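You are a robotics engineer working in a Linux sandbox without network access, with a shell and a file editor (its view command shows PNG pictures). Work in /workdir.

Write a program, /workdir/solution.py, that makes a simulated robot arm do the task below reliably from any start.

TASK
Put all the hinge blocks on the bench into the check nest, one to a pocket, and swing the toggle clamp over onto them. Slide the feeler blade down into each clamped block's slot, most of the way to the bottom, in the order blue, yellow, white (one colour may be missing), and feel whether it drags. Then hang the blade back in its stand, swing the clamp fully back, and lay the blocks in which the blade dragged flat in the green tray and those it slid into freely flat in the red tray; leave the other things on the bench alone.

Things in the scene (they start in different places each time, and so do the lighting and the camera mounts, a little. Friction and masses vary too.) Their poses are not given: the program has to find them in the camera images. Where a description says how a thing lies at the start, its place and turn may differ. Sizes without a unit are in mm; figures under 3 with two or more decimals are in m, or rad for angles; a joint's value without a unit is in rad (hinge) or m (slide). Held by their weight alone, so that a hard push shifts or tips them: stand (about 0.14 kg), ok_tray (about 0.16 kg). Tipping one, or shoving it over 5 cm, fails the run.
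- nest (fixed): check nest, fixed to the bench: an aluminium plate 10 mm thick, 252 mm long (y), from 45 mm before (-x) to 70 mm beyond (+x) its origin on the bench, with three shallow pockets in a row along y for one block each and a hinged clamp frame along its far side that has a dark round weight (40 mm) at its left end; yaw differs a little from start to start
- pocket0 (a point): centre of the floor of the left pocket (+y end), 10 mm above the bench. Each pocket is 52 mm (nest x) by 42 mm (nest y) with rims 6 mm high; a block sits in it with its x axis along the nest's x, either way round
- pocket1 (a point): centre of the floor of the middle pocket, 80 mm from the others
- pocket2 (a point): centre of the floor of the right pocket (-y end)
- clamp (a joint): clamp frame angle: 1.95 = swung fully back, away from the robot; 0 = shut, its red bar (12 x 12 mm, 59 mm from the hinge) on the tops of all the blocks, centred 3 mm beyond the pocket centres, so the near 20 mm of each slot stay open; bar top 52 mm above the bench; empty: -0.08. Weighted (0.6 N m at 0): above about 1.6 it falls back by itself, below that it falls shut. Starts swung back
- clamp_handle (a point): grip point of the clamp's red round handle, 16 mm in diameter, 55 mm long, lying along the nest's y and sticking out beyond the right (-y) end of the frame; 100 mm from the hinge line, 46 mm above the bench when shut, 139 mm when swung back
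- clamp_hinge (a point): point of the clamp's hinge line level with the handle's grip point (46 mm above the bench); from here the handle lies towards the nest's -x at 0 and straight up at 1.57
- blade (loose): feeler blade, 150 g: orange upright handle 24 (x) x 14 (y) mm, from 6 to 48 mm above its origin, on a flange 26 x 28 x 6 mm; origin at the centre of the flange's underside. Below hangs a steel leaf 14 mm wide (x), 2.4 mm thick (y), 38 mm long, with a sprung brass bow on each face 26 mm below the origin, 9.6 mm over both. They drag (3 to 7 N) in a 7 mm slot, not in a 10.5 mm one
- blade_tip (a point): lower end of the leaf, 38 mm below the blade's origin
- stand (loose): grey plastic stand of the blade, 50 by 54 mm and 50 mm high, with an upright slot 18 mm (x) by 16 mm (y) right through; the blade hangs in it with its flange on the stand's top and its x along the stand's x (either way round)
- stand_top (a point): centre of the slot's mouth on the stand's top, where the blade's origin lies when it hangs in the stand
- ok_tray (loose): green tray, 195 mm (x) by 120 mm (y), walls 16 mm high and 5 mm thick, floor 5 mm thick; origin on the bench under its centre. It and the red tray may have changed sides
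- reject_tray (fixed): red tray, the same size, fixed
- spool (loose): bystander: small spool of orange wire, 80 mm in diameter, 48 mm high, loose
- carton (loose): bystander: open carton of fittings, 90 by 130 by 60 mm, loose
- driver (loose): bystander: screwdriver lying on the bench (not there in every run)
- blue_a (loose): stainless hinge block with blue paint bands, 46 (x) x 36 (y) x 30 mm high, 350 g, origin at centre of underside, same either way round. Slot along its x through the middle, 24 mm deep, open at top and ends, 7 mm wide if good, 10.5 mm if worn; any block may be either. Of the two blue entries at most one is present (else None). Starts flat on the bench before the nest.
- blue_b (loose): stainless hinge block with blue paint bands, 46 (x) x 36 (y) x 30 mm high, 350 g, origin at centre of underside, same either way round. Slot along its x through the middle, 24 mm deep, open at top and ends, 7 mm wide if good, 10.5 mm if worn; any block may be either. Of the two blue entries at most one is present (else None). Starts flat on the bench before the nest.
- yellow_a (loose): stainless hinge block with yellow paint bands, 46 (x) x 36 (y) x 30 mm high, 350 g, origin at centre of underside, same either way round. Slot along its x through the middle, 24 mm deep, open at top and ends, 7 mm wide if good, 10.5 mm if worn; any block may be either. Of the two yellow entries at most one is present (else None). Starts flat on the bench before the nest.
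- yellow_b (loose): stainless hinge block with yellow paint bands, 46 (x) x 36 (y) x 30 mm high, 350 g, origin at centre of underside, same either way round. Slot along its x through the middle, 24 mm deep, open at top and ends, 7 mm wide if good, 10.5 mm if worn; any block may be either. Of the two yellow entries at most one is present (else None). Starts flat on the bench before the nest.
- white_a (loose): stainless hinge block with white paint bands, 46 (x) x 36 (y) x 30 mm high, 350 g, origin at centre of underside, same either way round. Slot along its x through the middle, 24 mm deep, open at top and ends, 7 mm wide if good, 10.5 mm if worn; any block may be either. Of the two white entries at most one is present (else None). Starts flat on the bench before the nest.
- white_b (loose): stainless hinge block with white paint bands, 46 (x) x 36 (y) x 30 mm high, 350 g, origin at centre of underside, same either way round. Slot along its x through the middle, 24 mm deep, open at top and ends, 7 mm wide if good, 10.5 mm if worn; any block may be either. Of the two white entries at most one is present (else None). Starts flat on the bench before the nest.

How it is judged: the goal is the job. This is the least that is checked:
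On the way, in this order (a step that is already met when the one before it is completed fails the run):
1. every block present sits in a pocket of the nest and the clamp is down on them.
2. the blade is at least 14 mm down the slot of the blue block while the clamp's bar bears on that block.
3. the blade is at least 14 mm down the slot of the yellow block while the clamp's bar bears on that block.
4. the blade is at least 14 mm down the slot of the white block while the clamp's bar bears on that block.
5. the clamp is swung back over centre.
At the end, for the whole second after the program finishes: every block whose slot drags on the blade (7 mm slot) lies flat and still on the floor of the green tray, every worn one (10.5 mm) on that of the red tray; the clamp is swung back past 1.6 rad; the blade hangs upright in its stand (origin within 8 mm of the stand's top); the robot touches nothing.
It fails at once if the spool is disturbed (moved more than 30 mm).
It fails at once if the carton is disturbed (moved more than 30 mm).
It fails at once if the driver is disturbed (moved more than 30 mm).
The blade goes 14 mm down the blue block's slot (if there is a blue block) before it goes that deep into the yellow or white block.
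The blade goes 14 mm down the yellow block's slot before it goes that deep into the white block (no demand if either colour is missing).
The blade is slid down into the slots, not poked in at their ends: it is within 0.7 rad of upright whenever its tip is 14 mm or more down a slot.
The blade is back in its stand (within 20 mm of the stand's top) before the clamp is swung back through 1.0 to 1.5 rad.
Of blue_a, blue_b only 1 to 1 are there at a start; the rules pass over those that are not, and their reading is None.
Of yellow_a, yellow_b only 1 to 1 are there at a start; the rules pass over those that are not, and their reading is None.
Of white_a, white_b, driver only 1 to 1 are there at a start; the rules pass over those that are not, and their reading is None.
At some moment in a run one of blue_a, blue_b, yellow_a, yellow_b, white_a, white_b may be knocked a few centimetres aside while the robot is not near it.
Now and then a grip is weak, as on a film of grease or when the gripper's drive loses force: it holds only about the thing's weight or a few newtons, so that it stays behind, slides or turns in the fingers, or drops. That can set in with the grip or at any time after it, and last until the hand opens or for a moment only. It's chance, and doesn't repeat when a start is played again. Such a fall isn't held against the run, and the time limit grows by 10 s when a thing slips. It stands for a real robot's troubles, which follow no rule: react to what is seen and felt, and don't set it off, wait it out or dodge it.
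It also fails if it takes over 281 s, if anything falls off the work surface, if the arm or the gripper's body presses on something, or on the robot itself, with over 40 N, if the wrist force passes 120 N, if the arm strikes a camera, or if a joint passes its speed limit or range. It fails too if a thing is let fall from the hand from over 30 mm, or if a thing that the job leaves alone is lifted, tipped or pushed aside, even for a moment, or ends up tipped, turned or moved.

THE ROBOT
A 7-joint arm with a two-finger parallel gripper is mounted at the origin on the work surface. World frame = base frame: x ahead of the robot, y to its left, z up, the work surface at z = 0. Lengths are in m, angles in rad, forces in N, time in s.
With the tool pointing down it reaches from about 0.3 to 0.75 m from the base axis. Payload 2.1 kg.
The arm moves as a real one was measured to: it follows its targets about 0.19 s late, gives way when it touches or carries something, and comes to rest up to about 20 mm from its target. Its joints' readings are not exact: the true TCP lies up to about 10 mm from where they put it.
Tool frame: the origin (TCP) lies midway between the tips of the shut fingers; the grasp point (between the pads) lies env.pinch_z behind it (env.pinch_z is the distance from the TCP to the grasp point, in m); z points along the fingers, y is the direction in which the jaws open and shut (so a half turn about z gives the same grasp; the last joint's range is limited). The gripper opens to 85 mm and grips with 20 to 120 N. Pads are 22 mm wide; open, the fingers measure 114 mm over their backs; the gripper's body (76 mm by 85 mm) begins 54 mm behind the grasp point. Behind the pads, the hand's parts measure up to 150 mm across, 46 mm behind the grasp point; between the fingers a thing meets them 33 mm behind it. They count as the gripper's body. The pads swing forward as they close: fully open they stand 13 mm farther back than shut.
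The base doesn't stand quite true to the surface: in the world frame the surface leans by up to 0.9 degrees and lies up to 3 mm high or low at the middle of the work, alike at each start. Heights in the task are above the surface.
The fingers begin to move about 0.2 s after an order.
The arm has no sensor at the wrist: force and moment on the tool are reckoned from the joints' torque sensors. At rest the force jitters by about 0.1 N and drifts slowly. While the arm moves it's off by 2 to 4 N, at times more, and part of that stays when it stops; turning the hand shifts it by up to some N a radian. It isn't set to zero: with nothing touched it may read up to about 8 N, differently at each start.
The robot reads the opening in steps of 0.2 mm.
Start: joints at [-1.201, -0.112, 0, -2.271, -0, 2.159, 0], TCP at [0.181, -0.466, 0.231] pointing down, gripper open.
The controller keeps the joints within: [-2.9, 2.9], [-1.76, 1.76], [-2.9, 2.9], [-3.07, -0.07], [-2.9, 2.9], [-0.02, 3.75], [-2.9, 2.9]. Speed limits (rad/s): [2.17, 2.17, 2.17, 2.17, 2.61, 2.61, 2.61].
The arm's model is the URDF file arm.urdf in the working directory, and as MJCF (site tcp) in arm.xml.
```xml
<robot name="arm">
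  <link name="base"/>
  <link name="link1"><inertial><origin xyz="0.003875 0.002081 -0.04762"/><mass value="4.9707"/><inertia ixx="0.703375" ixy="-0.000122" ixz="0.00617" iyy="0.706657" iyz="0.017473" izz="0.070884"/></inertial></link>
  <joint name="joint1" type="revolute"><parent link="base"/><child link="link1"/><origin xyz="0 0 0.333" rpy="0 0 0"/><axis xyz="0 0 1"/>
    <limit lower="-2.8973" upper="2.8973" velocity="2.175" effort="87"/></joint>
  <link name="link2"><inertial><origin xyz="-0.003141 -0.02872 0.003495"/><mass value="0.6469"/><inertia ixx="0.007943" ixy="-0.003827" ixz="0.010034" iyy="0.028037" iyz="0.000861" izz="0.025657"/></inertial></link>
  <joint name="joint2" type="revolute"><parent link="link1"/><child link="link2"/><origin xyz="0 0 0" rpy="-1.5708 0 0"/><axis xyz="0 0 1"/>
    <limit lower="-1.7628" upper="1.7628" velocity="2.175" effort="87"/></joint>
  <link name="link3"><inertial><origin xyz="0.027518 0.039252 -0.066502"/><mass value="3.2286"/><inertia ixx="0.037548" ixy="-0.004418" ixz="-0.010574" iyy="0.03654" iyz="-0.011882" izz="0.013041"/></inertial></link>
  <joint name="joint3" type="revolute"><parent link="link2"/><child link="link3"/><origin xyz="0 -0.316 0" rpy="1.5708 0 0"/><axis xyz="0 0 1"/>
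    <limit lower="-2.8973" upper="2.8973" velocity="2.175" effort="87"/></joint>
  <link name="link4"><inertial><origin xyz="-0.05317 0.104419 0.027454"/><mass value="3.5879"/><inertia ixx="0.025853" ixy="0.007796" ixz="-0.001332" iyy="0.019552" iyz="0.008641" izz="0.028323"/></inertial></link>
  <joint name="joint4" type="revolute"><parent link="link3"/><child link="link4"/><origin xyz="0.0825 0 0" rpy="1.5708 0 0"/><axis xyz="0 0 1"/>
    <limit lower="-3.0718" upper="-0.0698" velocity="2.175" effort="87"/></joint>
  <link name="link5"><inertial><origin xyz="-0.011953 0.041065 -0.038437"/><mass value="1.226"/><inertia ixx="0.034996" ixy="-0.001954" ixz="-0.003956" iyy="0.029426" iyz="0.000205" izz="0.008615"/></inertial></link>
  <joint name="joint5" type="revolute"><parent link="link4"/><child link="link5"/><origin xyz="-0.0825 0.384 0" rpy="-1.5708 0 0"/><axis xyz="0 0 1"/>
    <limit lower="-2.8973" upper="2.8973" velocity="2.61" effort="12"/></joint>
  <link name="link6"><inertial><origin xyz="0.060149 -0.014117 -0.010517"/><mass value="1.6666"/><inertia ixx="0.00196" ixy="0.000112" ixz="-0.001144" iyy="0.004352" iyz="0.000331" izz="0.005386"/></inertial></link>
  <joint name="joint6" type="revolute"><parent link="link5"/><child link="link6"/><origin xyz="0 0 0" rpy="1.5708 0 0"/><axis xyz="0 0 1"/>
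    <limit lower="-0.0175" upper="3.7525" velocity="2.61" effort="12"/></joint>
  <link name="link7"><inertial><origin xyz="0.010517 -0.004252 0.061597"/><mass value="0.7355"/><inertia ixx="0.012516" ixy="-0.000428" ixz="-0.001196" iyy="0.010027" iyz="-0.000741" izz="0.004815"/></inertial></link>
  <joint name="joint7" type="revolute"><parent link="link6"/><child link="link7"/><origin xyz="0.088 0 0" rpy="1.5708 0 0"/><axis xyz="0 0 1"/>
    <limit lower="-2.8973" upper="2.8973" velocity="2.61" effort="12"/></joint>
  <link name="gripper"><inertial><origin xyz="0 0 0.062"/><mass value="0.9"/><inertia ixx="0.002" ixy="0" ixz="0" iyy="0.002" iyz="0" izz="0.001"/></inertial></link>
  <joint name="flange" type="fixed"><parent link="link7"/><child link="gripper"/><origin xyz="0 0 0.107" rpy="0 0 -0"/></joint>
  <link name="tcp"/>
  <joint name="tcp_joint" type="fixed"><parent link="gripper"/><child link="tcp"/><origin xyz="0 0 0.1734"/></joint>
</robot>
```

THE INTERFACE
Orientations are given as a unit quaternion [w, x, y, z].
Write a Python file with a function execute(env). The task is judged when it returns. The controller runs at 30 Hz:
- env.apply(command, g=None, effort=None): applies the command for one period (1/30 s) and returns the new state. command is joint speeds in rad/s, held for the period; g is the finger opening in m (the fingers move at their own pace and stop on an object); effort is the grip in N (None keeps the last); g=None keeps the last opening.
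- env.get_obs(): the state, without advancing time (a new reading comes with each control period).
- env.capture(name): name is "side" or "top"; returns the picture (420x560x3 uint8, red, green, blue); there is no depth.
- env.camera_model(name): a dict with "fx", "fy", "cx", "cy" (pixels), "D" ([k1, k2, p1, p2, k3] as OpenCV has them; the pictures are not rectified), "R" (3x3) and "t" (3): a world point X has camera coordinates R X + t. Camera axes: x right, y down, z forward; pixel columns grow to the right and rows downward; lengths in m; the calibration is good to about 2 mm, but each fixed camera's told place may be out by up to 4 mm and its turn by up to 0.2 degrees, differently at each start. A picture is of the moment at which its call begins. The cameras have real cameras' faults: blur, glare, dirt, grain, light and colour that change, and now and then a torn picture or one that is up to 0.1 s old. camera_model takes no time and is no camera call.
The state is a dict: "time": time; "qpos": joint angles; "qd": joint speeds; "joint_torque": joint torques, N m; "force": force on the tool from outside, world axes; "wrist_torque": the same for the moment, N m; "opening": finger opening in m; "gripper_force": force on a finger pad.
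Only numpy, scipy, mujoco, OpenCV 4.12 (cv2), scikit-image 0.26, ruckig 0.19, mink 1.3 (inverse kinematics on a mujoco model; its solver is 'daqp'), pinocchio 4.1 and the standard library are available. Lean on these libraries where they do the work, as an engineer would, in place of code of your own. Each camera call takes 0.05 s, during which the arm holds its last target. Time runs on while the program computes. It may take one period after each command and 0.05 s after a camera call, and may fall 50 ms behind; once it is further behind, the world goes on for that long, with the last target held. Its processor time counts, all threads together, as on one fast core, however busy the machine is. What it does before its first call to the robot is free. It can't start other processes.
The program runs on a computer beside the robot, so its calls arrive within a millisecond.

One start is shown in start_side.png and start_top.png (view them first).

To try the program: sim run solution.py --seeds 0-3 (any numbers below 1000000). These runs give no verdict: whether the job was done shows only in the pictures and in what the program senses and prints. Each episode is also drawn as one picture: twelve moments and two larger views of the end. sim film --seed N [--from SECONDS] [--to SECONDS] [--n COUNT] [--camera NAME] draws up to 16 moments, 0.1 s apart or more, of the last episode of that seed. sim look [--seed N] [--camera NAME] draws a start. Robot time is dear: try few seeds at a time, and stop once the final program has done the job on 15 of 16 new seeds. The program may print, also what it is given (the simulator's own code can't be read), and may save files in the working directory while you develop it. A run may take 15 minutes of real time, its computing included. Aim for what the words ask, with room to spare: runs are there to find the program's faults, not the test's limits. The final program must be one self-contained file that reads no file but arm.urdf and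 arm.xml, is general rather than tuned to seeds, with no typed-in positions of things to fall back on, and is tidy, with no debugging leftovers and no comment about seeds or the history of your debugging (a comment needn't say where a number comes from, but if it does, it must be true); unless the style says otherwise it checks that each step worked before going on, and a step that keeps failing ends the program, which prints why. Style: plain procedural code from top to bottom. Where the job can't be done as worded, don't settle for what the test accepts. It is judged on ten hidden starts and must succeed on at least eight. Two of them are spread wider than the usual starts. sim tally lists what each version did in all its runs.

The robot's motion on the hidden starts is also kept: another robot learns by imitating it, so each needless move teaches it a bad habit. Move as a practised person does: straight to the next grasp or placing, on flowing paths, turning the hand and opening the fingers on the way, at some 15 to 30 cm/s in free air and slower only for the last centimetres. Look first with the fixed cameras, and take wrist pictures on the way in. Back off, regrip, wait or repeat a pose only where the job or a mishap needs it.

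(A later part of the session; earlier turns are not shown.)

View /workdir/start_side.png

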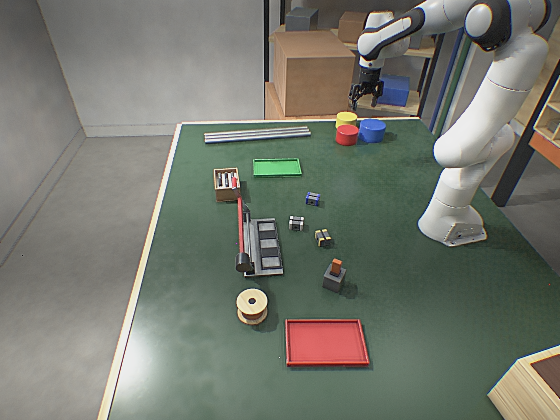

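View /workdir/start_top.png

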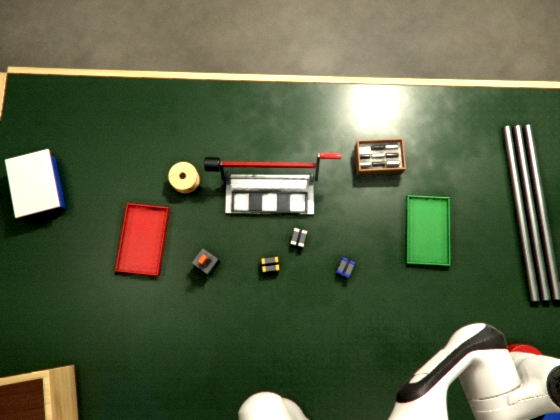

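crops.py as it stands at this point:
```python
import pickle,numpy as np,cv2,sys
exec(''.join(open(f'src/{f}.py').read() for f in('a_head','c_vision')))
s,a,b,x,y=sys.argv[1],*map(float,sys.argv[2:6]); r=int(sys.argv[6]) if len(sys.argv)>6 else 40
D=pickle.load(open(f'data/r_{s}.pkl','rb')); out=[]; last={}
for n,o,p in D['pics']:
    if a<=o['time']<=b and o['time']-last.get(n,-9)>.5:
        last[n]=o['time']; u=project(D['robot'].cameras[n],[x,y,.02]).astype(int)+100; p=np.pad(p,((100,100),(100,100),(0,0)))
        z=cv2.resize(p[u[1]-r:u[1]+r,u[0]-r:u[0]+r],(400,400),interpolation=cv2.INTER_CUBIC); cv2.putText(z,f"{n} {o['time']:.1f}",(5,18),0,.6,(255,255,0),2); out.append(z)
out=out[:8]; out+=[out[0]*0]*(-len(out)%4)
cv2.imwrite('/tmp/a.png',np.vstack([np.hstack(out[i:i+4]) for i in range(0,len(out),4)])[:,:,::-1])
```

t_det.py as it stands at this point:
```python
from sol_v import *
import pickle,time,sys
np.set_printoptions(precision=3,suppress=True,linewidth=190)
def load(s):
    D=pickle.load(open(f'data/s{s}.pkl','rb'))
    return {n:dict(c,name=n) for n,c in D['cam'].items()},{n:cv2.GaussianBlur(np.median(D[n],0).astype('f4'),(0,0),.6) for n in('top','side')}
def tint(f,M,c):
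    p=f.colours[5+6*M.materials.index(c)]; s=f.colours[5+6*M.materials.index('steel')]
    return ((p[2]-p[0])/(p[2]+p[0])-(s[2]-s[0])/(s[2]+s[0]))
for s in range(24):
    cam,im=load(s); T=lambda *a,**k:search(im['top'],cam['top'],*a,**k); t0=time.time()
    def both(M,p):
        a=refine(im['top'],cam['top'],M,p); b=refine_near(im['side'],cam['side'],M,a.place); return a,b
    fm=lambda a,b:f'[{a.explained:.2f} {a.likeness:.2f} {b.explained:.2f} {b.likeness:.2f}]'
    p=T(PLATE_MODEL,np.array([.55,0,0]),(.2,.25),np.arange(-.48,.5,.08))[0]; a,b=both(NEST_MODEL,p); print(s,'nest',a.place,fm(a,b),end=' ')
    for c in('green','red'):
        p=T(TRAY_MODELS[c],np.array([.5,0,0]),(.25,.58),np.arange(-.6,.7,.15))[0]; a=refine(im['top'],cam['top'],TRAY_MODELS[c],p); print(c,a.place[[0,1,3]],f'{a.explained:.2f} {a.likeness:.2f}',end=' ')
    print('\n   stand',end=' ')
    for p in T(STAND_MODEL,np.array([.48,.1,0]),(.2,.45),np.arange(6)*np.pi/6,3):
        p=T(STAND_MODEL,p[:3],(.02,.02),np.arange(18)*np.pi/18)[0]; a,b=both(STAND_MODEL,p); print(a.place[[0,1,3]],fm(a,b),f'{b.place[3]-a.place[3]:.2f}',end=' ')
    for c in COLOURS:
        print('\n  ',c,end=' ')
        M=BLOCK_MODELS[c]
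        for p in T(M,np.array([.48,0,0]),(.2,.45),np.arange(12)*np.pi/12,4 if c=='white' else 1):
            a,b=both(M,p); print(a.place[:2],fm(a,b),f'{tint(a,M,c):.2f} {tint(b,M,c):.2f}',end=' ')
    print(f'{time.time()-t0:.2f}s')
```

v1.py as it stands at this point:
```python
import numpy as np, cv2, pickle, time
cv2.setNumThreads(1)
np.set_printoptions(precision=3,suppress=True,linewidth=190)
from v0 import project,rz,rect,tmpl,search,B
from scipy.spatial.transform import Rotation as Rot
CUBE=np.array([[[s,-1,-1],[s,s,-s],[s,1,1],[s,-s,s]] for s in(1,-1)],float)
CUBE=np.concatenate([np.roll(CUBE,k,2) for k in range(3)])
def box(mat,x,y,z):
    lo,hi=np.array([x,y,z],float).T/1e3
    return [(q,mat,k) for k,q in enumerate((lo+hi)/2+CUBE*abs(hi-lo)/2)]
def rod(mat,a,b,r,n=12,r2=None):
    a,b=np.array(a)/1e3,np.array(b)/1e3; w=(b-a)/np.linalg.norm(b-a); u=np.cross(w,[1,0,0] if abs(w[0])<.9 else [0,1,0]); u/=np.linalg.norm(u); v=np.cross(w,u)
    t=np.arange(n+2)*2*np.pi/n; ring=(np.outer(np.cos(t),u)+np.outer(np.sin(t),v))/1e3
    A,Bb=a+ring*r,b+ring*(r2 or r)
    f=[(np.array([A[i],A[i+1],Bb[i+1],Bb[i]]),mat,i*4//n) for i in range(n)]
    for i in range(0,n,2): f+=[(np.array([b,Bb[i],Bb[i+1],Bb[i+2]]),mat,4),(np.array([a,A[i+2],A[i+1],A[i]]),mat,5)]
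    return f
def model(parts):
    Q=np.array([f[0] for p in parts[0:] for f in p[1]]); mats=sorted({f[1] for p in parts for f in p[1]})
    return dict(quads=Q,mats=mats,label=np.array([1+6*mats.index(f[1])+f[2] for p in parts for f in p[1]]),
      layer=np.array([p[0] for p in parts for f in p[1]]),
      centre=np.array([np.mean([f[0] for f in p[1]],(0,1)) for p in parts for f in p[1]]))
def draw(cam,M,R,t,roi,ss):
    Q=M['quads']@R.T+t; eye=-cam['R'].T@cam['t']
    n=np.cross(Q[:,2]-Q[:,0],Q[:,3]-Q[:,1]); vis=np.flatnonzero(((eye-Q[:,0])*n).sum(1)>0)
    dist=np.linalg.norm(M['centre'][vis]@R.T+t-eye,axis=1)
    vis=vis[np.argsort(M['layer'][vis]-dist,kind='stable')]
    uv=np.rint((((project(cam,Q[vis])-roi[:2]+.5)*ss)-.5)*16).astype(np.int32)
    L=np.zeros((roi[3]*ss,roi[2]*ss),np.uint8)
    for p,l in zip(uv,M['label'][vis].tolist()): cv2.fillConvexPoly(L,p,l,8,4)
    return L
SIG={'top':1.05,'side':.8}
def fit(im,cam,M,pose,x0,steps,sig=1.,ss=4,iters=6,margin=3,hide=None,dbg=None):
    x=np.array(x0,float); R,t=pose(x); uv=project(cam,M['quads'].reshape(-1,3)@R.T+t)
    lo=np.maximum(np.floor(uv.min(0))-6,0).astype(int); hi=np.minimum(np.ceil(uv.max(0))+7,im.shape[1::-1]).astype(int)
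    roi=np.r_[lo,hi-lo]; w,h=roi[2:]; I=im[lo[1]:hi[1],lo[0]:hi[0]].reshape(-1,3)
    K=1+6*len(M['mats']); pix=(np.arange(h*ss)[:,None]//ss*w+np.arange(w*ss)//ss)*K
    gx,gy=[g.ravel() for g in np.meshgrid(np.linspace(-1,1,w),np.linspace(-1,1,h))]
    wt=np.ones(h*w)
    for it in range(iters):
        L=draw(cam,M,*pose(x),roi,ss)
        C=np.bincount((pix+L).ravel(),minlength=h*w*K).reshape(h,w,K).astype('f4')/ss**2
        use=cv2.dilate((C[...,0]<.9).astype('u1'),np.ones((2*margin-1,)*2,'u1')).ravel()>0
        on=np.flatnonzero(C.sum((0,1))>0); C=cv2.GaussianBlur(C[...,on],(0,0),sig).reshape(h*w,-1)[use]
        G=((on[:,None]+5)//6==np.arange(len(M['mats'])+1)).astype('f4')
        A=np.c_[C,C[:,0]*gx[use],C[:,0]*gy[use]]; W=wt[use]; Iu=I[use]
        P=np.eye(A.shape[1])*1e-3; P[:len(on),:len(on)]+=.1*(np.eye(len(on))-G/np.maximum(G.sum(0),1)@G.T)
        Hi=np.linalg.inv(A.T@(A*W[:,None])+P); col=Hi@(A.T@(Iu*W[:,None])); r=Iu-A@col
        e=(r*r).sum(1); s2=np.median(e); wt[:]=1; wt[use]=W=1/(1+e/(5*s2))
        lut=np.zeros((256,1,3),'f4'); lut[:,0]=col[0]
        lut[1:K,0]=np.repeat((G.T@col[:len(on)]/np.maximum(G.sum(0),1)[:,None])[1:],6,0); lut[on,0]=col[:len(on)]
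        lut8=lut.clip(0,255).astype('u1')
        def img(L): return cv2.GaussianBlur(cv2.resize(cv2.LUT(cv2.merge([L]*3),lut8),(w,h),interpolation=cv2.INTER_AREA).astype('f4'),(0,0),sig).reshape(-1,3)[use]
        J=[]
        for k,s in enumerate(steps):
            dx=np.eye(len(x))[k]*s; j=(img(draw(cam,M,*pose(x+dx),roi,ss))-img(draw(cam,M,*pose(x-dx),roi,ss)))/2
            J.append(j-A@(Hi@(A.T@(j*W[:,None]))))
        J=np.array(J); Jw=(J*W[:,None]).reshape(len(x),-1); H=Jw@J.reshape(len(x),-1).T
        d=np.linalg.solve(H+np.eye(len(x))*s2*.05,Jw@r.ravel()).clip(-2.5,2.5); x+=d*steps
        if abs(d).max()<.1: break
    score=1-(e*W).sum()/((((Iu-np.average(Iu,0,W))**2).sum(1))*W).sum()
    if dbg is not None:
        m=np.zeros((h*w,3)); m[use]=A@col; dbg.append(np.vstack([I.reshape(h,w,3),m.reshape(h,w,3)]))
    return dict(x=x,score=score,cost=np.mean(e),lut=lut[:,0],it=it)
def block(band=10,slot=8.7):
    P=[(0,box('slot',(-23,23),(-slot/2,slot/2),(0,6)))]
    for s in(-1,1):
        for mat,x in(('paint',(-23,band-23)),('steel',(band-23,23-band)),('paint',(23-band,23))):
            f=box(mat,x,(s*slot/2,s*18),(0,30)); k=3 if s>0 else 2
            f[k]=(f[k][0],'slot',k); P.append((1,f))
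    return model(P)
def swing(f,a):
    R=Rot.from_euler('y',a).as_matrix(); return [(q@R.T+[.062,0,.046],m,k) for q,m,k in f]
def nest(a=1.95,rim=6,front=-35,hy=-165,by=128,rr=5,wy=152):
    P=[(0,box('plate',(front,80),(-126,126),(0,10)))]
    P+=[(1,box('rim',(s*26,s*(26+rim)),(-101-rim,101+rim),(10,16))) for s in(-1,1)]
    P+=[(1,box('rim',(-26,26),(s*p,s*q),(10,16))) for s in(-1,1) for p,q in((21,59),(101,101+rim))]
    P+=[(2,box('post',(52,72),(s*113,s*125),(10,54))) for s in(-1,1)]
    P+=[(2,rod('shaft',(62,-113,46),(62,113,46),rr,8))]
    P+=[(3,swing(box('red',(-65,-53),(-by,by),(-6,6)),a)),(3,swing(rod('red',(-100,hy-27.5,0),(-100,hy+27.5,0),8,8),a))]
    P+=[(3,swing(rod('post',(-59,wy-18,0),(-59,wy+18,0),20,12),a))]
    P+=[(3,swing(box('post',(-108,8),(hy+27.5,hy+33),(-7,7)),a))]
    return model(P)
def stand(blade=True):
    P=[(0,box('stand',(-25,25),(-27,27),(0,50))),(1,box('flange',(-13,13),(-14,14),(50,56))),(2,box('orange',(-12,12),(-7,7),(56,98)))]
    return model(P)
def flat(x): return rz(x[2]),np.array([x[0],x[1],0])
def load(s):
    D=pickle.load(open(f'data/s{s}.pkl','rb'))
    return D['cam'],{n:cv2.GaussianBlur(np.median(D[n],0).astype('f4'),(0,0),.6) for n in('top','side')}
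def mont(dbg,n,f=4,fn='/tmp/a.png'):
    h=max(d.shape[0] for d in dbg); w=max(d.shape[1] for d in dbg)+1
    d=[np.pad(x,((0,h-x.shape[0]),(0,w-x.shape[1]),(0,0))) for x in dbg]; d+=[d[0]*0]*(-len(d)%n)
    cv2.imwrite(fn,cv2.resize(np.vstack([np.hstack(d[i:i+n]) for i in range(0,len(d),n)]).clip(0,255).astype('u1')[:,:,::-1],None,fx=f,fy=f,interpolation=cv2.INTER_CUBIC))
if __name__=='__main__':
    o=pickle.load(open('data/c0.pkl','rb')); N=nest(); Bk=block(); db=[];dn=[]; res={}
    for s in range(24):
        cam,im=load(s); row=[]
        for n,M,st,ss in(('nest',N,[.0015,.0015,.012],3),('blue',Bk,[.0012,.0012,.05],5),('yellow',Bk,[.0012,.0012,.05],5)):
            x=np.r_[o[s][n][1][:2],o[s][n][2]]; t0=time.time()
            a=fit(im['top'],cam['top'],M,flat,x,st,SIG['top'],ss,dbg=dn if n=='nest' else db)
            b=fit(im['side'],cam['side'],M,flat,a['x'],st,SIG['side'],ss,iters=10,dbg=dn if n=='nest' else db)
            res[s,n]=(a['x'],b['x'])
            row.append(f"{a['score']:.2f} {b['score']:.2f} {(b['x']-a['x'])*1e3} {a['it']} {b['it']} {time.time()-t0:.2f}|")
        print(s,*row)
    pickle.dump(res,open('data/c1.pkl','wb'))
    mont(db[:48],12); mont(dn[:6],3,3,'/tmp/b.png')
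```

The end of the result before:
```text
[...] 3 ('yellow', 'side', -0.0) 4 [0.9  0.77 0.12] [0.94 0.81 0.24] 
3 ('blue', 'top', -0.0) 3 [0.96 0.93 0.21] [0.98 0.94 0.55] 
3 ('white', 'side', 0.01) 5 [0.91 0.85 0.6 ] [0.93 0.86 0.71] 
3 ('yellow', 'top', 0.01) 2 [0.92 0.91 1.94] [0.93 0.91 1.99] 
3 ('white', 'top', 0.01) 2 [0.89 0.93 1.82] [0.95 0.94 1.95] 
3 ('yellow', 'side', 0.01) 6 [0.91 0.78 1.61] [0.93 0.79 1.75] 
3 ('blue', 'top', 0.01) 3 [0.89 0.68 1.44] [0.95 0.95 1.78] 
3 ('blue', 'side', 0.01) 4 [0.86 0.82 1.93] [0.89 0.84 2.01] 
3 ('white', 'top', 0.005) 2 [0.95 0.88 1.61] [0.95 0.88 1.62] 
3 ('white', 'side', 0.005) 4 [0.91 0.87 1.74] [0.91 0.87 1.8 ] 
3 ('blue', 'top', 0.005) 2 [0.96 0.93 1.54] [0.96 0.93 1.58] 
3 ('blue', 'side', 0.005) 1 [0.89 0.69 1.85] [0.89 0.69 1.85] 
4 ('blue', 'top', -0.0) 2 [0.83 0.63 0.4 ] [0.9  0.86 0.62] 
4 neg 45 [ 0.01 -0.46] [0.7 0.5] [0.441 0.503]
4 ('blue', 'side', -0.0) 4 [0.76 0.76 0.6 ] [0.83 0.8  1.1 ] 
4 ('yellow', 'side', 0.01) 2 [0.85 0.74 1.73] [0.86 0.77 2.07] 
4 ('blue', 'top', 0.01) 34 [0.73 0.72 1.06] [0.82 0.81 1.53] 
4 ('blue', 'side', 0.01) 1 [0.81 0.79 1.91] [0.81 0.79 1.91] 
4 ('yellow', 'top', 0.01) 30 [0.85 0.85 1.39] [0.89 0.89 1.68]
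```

```bash
cd /workdir; cat > t_sv.py <<'E'
import pickle,sys,time
exec(''.join(open(f'src/{f}.py').read() for f in('a_head','b_motion','c_vision','d_scene','e_task')))
np.set_printoptions(precision=3,suppress=True,linewidth=190)
class E:
    def __init__(s,D): s.D=D; s.k={'top':0,'side':0}
    def capture(s,n): s.k[n]+=1; return s.D[n][s.k[n]%3]
    def get_obs(s): return s.D['obs']
    def camera_model(s,n): return s.D['cam'][n]
out=[]
for s in range(int(sys.argv[1]),int(sys.argv[2])):
    D=pickle.load(open(f'data/s{s}.pkl','rb')); r=connect(E(D)); t=time.time()
    try: sc=survey(r)
    except RuntimeError as e: print(s,'FAIL',e); continue
    t=time.time()-t; row=[]
    for b in sc.blocks:
        f=[refine(photograph(r,n),r.cameras[n],b.model,b.place,sc.backdrops[n]) for n in('top','side')]
        g=block_grasp(sc,b,sc.nest.place[3])
        row.append(f'{b.colour[0]} '+' '.join(f'{x.explained:.2f}/{x.likeness:.2f}' for x in f)+f' gap{min(g[2]*1e3,99):.0f}/{g[1]*1e3:.0f}')
    print(s,f'{t:.2f}',len(r.tie_points),' | '.join(row))
    im=D['top'][0].copy()
    for th in [sc.nest,sc.stand,*sc.trays.values(),*sc.blocks]:
        for q in project(r.cameras['top'],to_bench(th.place,th.model.quads[th.model.labels%6==5])): cv2.polylines(im,[np.int32(q*16)],True,dict(blue=(0,0,255),yellow=(255,255,0),white=(255,255,255)).get(getattr(th,'colour',''),(255,0,255)),1,8,4)
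    out.append(im[90:330,70:500])
out+=[out[0]*0]*(-len(out)%4); cv2.imwrite('/tmp/b.png',np.vstack([np.hstack(out[i:i+4]) for i in range(0,len(out),4)])[:,:,::-1])
E
OMP_NUM_THREADS=1 python3 t_sv.py 0 24; python3 -c "
import pickle,cv2,numpy as np
cv2.imwrite('/tmp/a.png',np.hstack([cv2.resize(pickle.load(open(f'data/s{s}.pkl','rb'))['side'][0][160:330,220:380,::-1],None,fx=4,fy=4,interpolation=2) for s in(16,19)]))"
```

View /tmp/a.png

```text
0 1.18 6 b 0.97/0.94 0.93/0.82 gap33/56 | y 0.96/0.90 0.94/0.79 gap23/56 | w 0.97/0.96 0.93/0.87 gap11/56
1 1.11 6 b 0.97/0.92 0.91/0.83 gap34/56 | y 0.97/0.92 0.96/0.80 gap27/56 | w 0.97/0.93 0.96/0.61 gap26/56
2 1.09 6 b 0.97/0.92 0.93/0.75 gap36/56 | y 0.97/0.92 0.92/0.79 gap47/56 | w 0.98/0.96 0.96/0.81 gap25/56
3 1.15 4 b 0.98/0.93 0.92/0.85 gap50/56 | y 0.97/0.91 0.94/0.80 gap27/56 | w 0.98/0.94 0.97/0.88 gap40/56
4 1.18 5 b 0.96/0.95 0.79/0.79 gap8/56 | y 0.96/0.87 0.90/0.75 gap29/56
5 1.27 6 b 0.96/0.86 0.93/0.71 gap20/56 | y 0.97/0.92 0.94/0.70 gap48/56 | w 0.98/0.90 0.95/0.79 gap68/56
6 1.11 5 b 0.95/0.88 0.95/0.79 gap80/56 | y 0.96/0.89 0.96/0.74 gap83/56
7 1.20 5 b 0.98/0.95 0.95/0.77 gap59/56 | y 0.97/0.91 0.93/0.67 gap63/56
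8 1.46 4 b 0.96/0.89 0.84/0.77 gap36/56 | y 0.97/0.91 0.90/0.64 gap31/56
9 1.30 6 b 0.94/0.88 0.91/0.87 gap42/56 | y 0.94/0.70 0.94/0.84 gap22/56 | w 0.96/0.81 0.97/0.70 gap82/56
10 1.26 5 b 0.98/0.94 0.94/0.81 gap35/56 | y 0.96/0.90 0.95/0.72 gap55/56
11 1.25 6 b 0.90/0.69 0.94/0.72 gap83/56 | y 0.93/0.73 0.96/0.83 gap17/56 | w 0.95/0.81 0.96/0.78 gap4/56
12 1.19 6 b 0.98/0.88 0.93/0.72 gap22/56 | y 0.97/0.92 0.90/0.78 gap6/56 | w 0.98/0.94 0.92/0.83 gap24/56
13 1.23 6 b 0.96/0.95 0.95/0.83 gap37/56 | y 0.97/0.93 0.96/0.80 gap57/56 | w 0.97/0.93 0.98/0.81 gap47/56
14 1.18 5 b 0.98/0.91 0.93/0.72 gap19/56 | y 0.98/0.95 0.95/0.78 gap45/56
15 1.10 6 b 0.97/0.94 0.95/0.71 gap43/56 | y 0.97/0.94 0.96/0.82 gap51/56 | w 0.96/0.82 0.96/0.77 gap39/56
16 1.47 6 b 0.97/0.86 0.92/0.65 gap19/56 | y 0.97/0.86 0.92/0.65 gap60/56 | w 0.98/0.98 0.97/0.76 gap42/56
17 1.18 6 b 0.97/0.95 0.89/0.80 gap20/56 | y 0.97/0.92 0.92/0.78 gap27/56 | w 0.99/0.99 0.94/0.84 gap12/56
18 1.31 6 b 0.95/0.87 0.94/0.84 gap98/56 | y 0.97/0.88 0.95/0.70 gap64/56 | w 0.97/0.72 0.97/0.76 gap92/56
19 1.26 6 b 0.97/0.89 0.93/0.74 gap43/56 | y 0.98/0.91 0.89/0.72 gap17/56 | w 0.98/0.97 0.91/0.46 gap8/56
20 1.11 6 b 0.97/0.93 0.94/0.78 gap60/56 | y 0.97/0.90 0.94/0.70 gap61/56 | w 0.98/0.97 0.93/0.73 gap19/56
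21 1.32 4 b 0.97/0.88 0.86/0.81 gap11/56 | y 0.98/0.90 0.90/0.78 gap12/56 | w 0.97/0.95 0.92/0.88 gap39/56
22 1.13 3 b 0.96/0.94 0.93/0.78 gap43/56 | y 0.98/0.94 0.96/0.85 gap32/56
23 1.04 6 b 0.98/0.94 0.94/0.78 gap38/56 | y 0.98/0.92 0.92/0.68 gap44/56 | w 0.98/0.96 0.95/0.84 gap26/56
```

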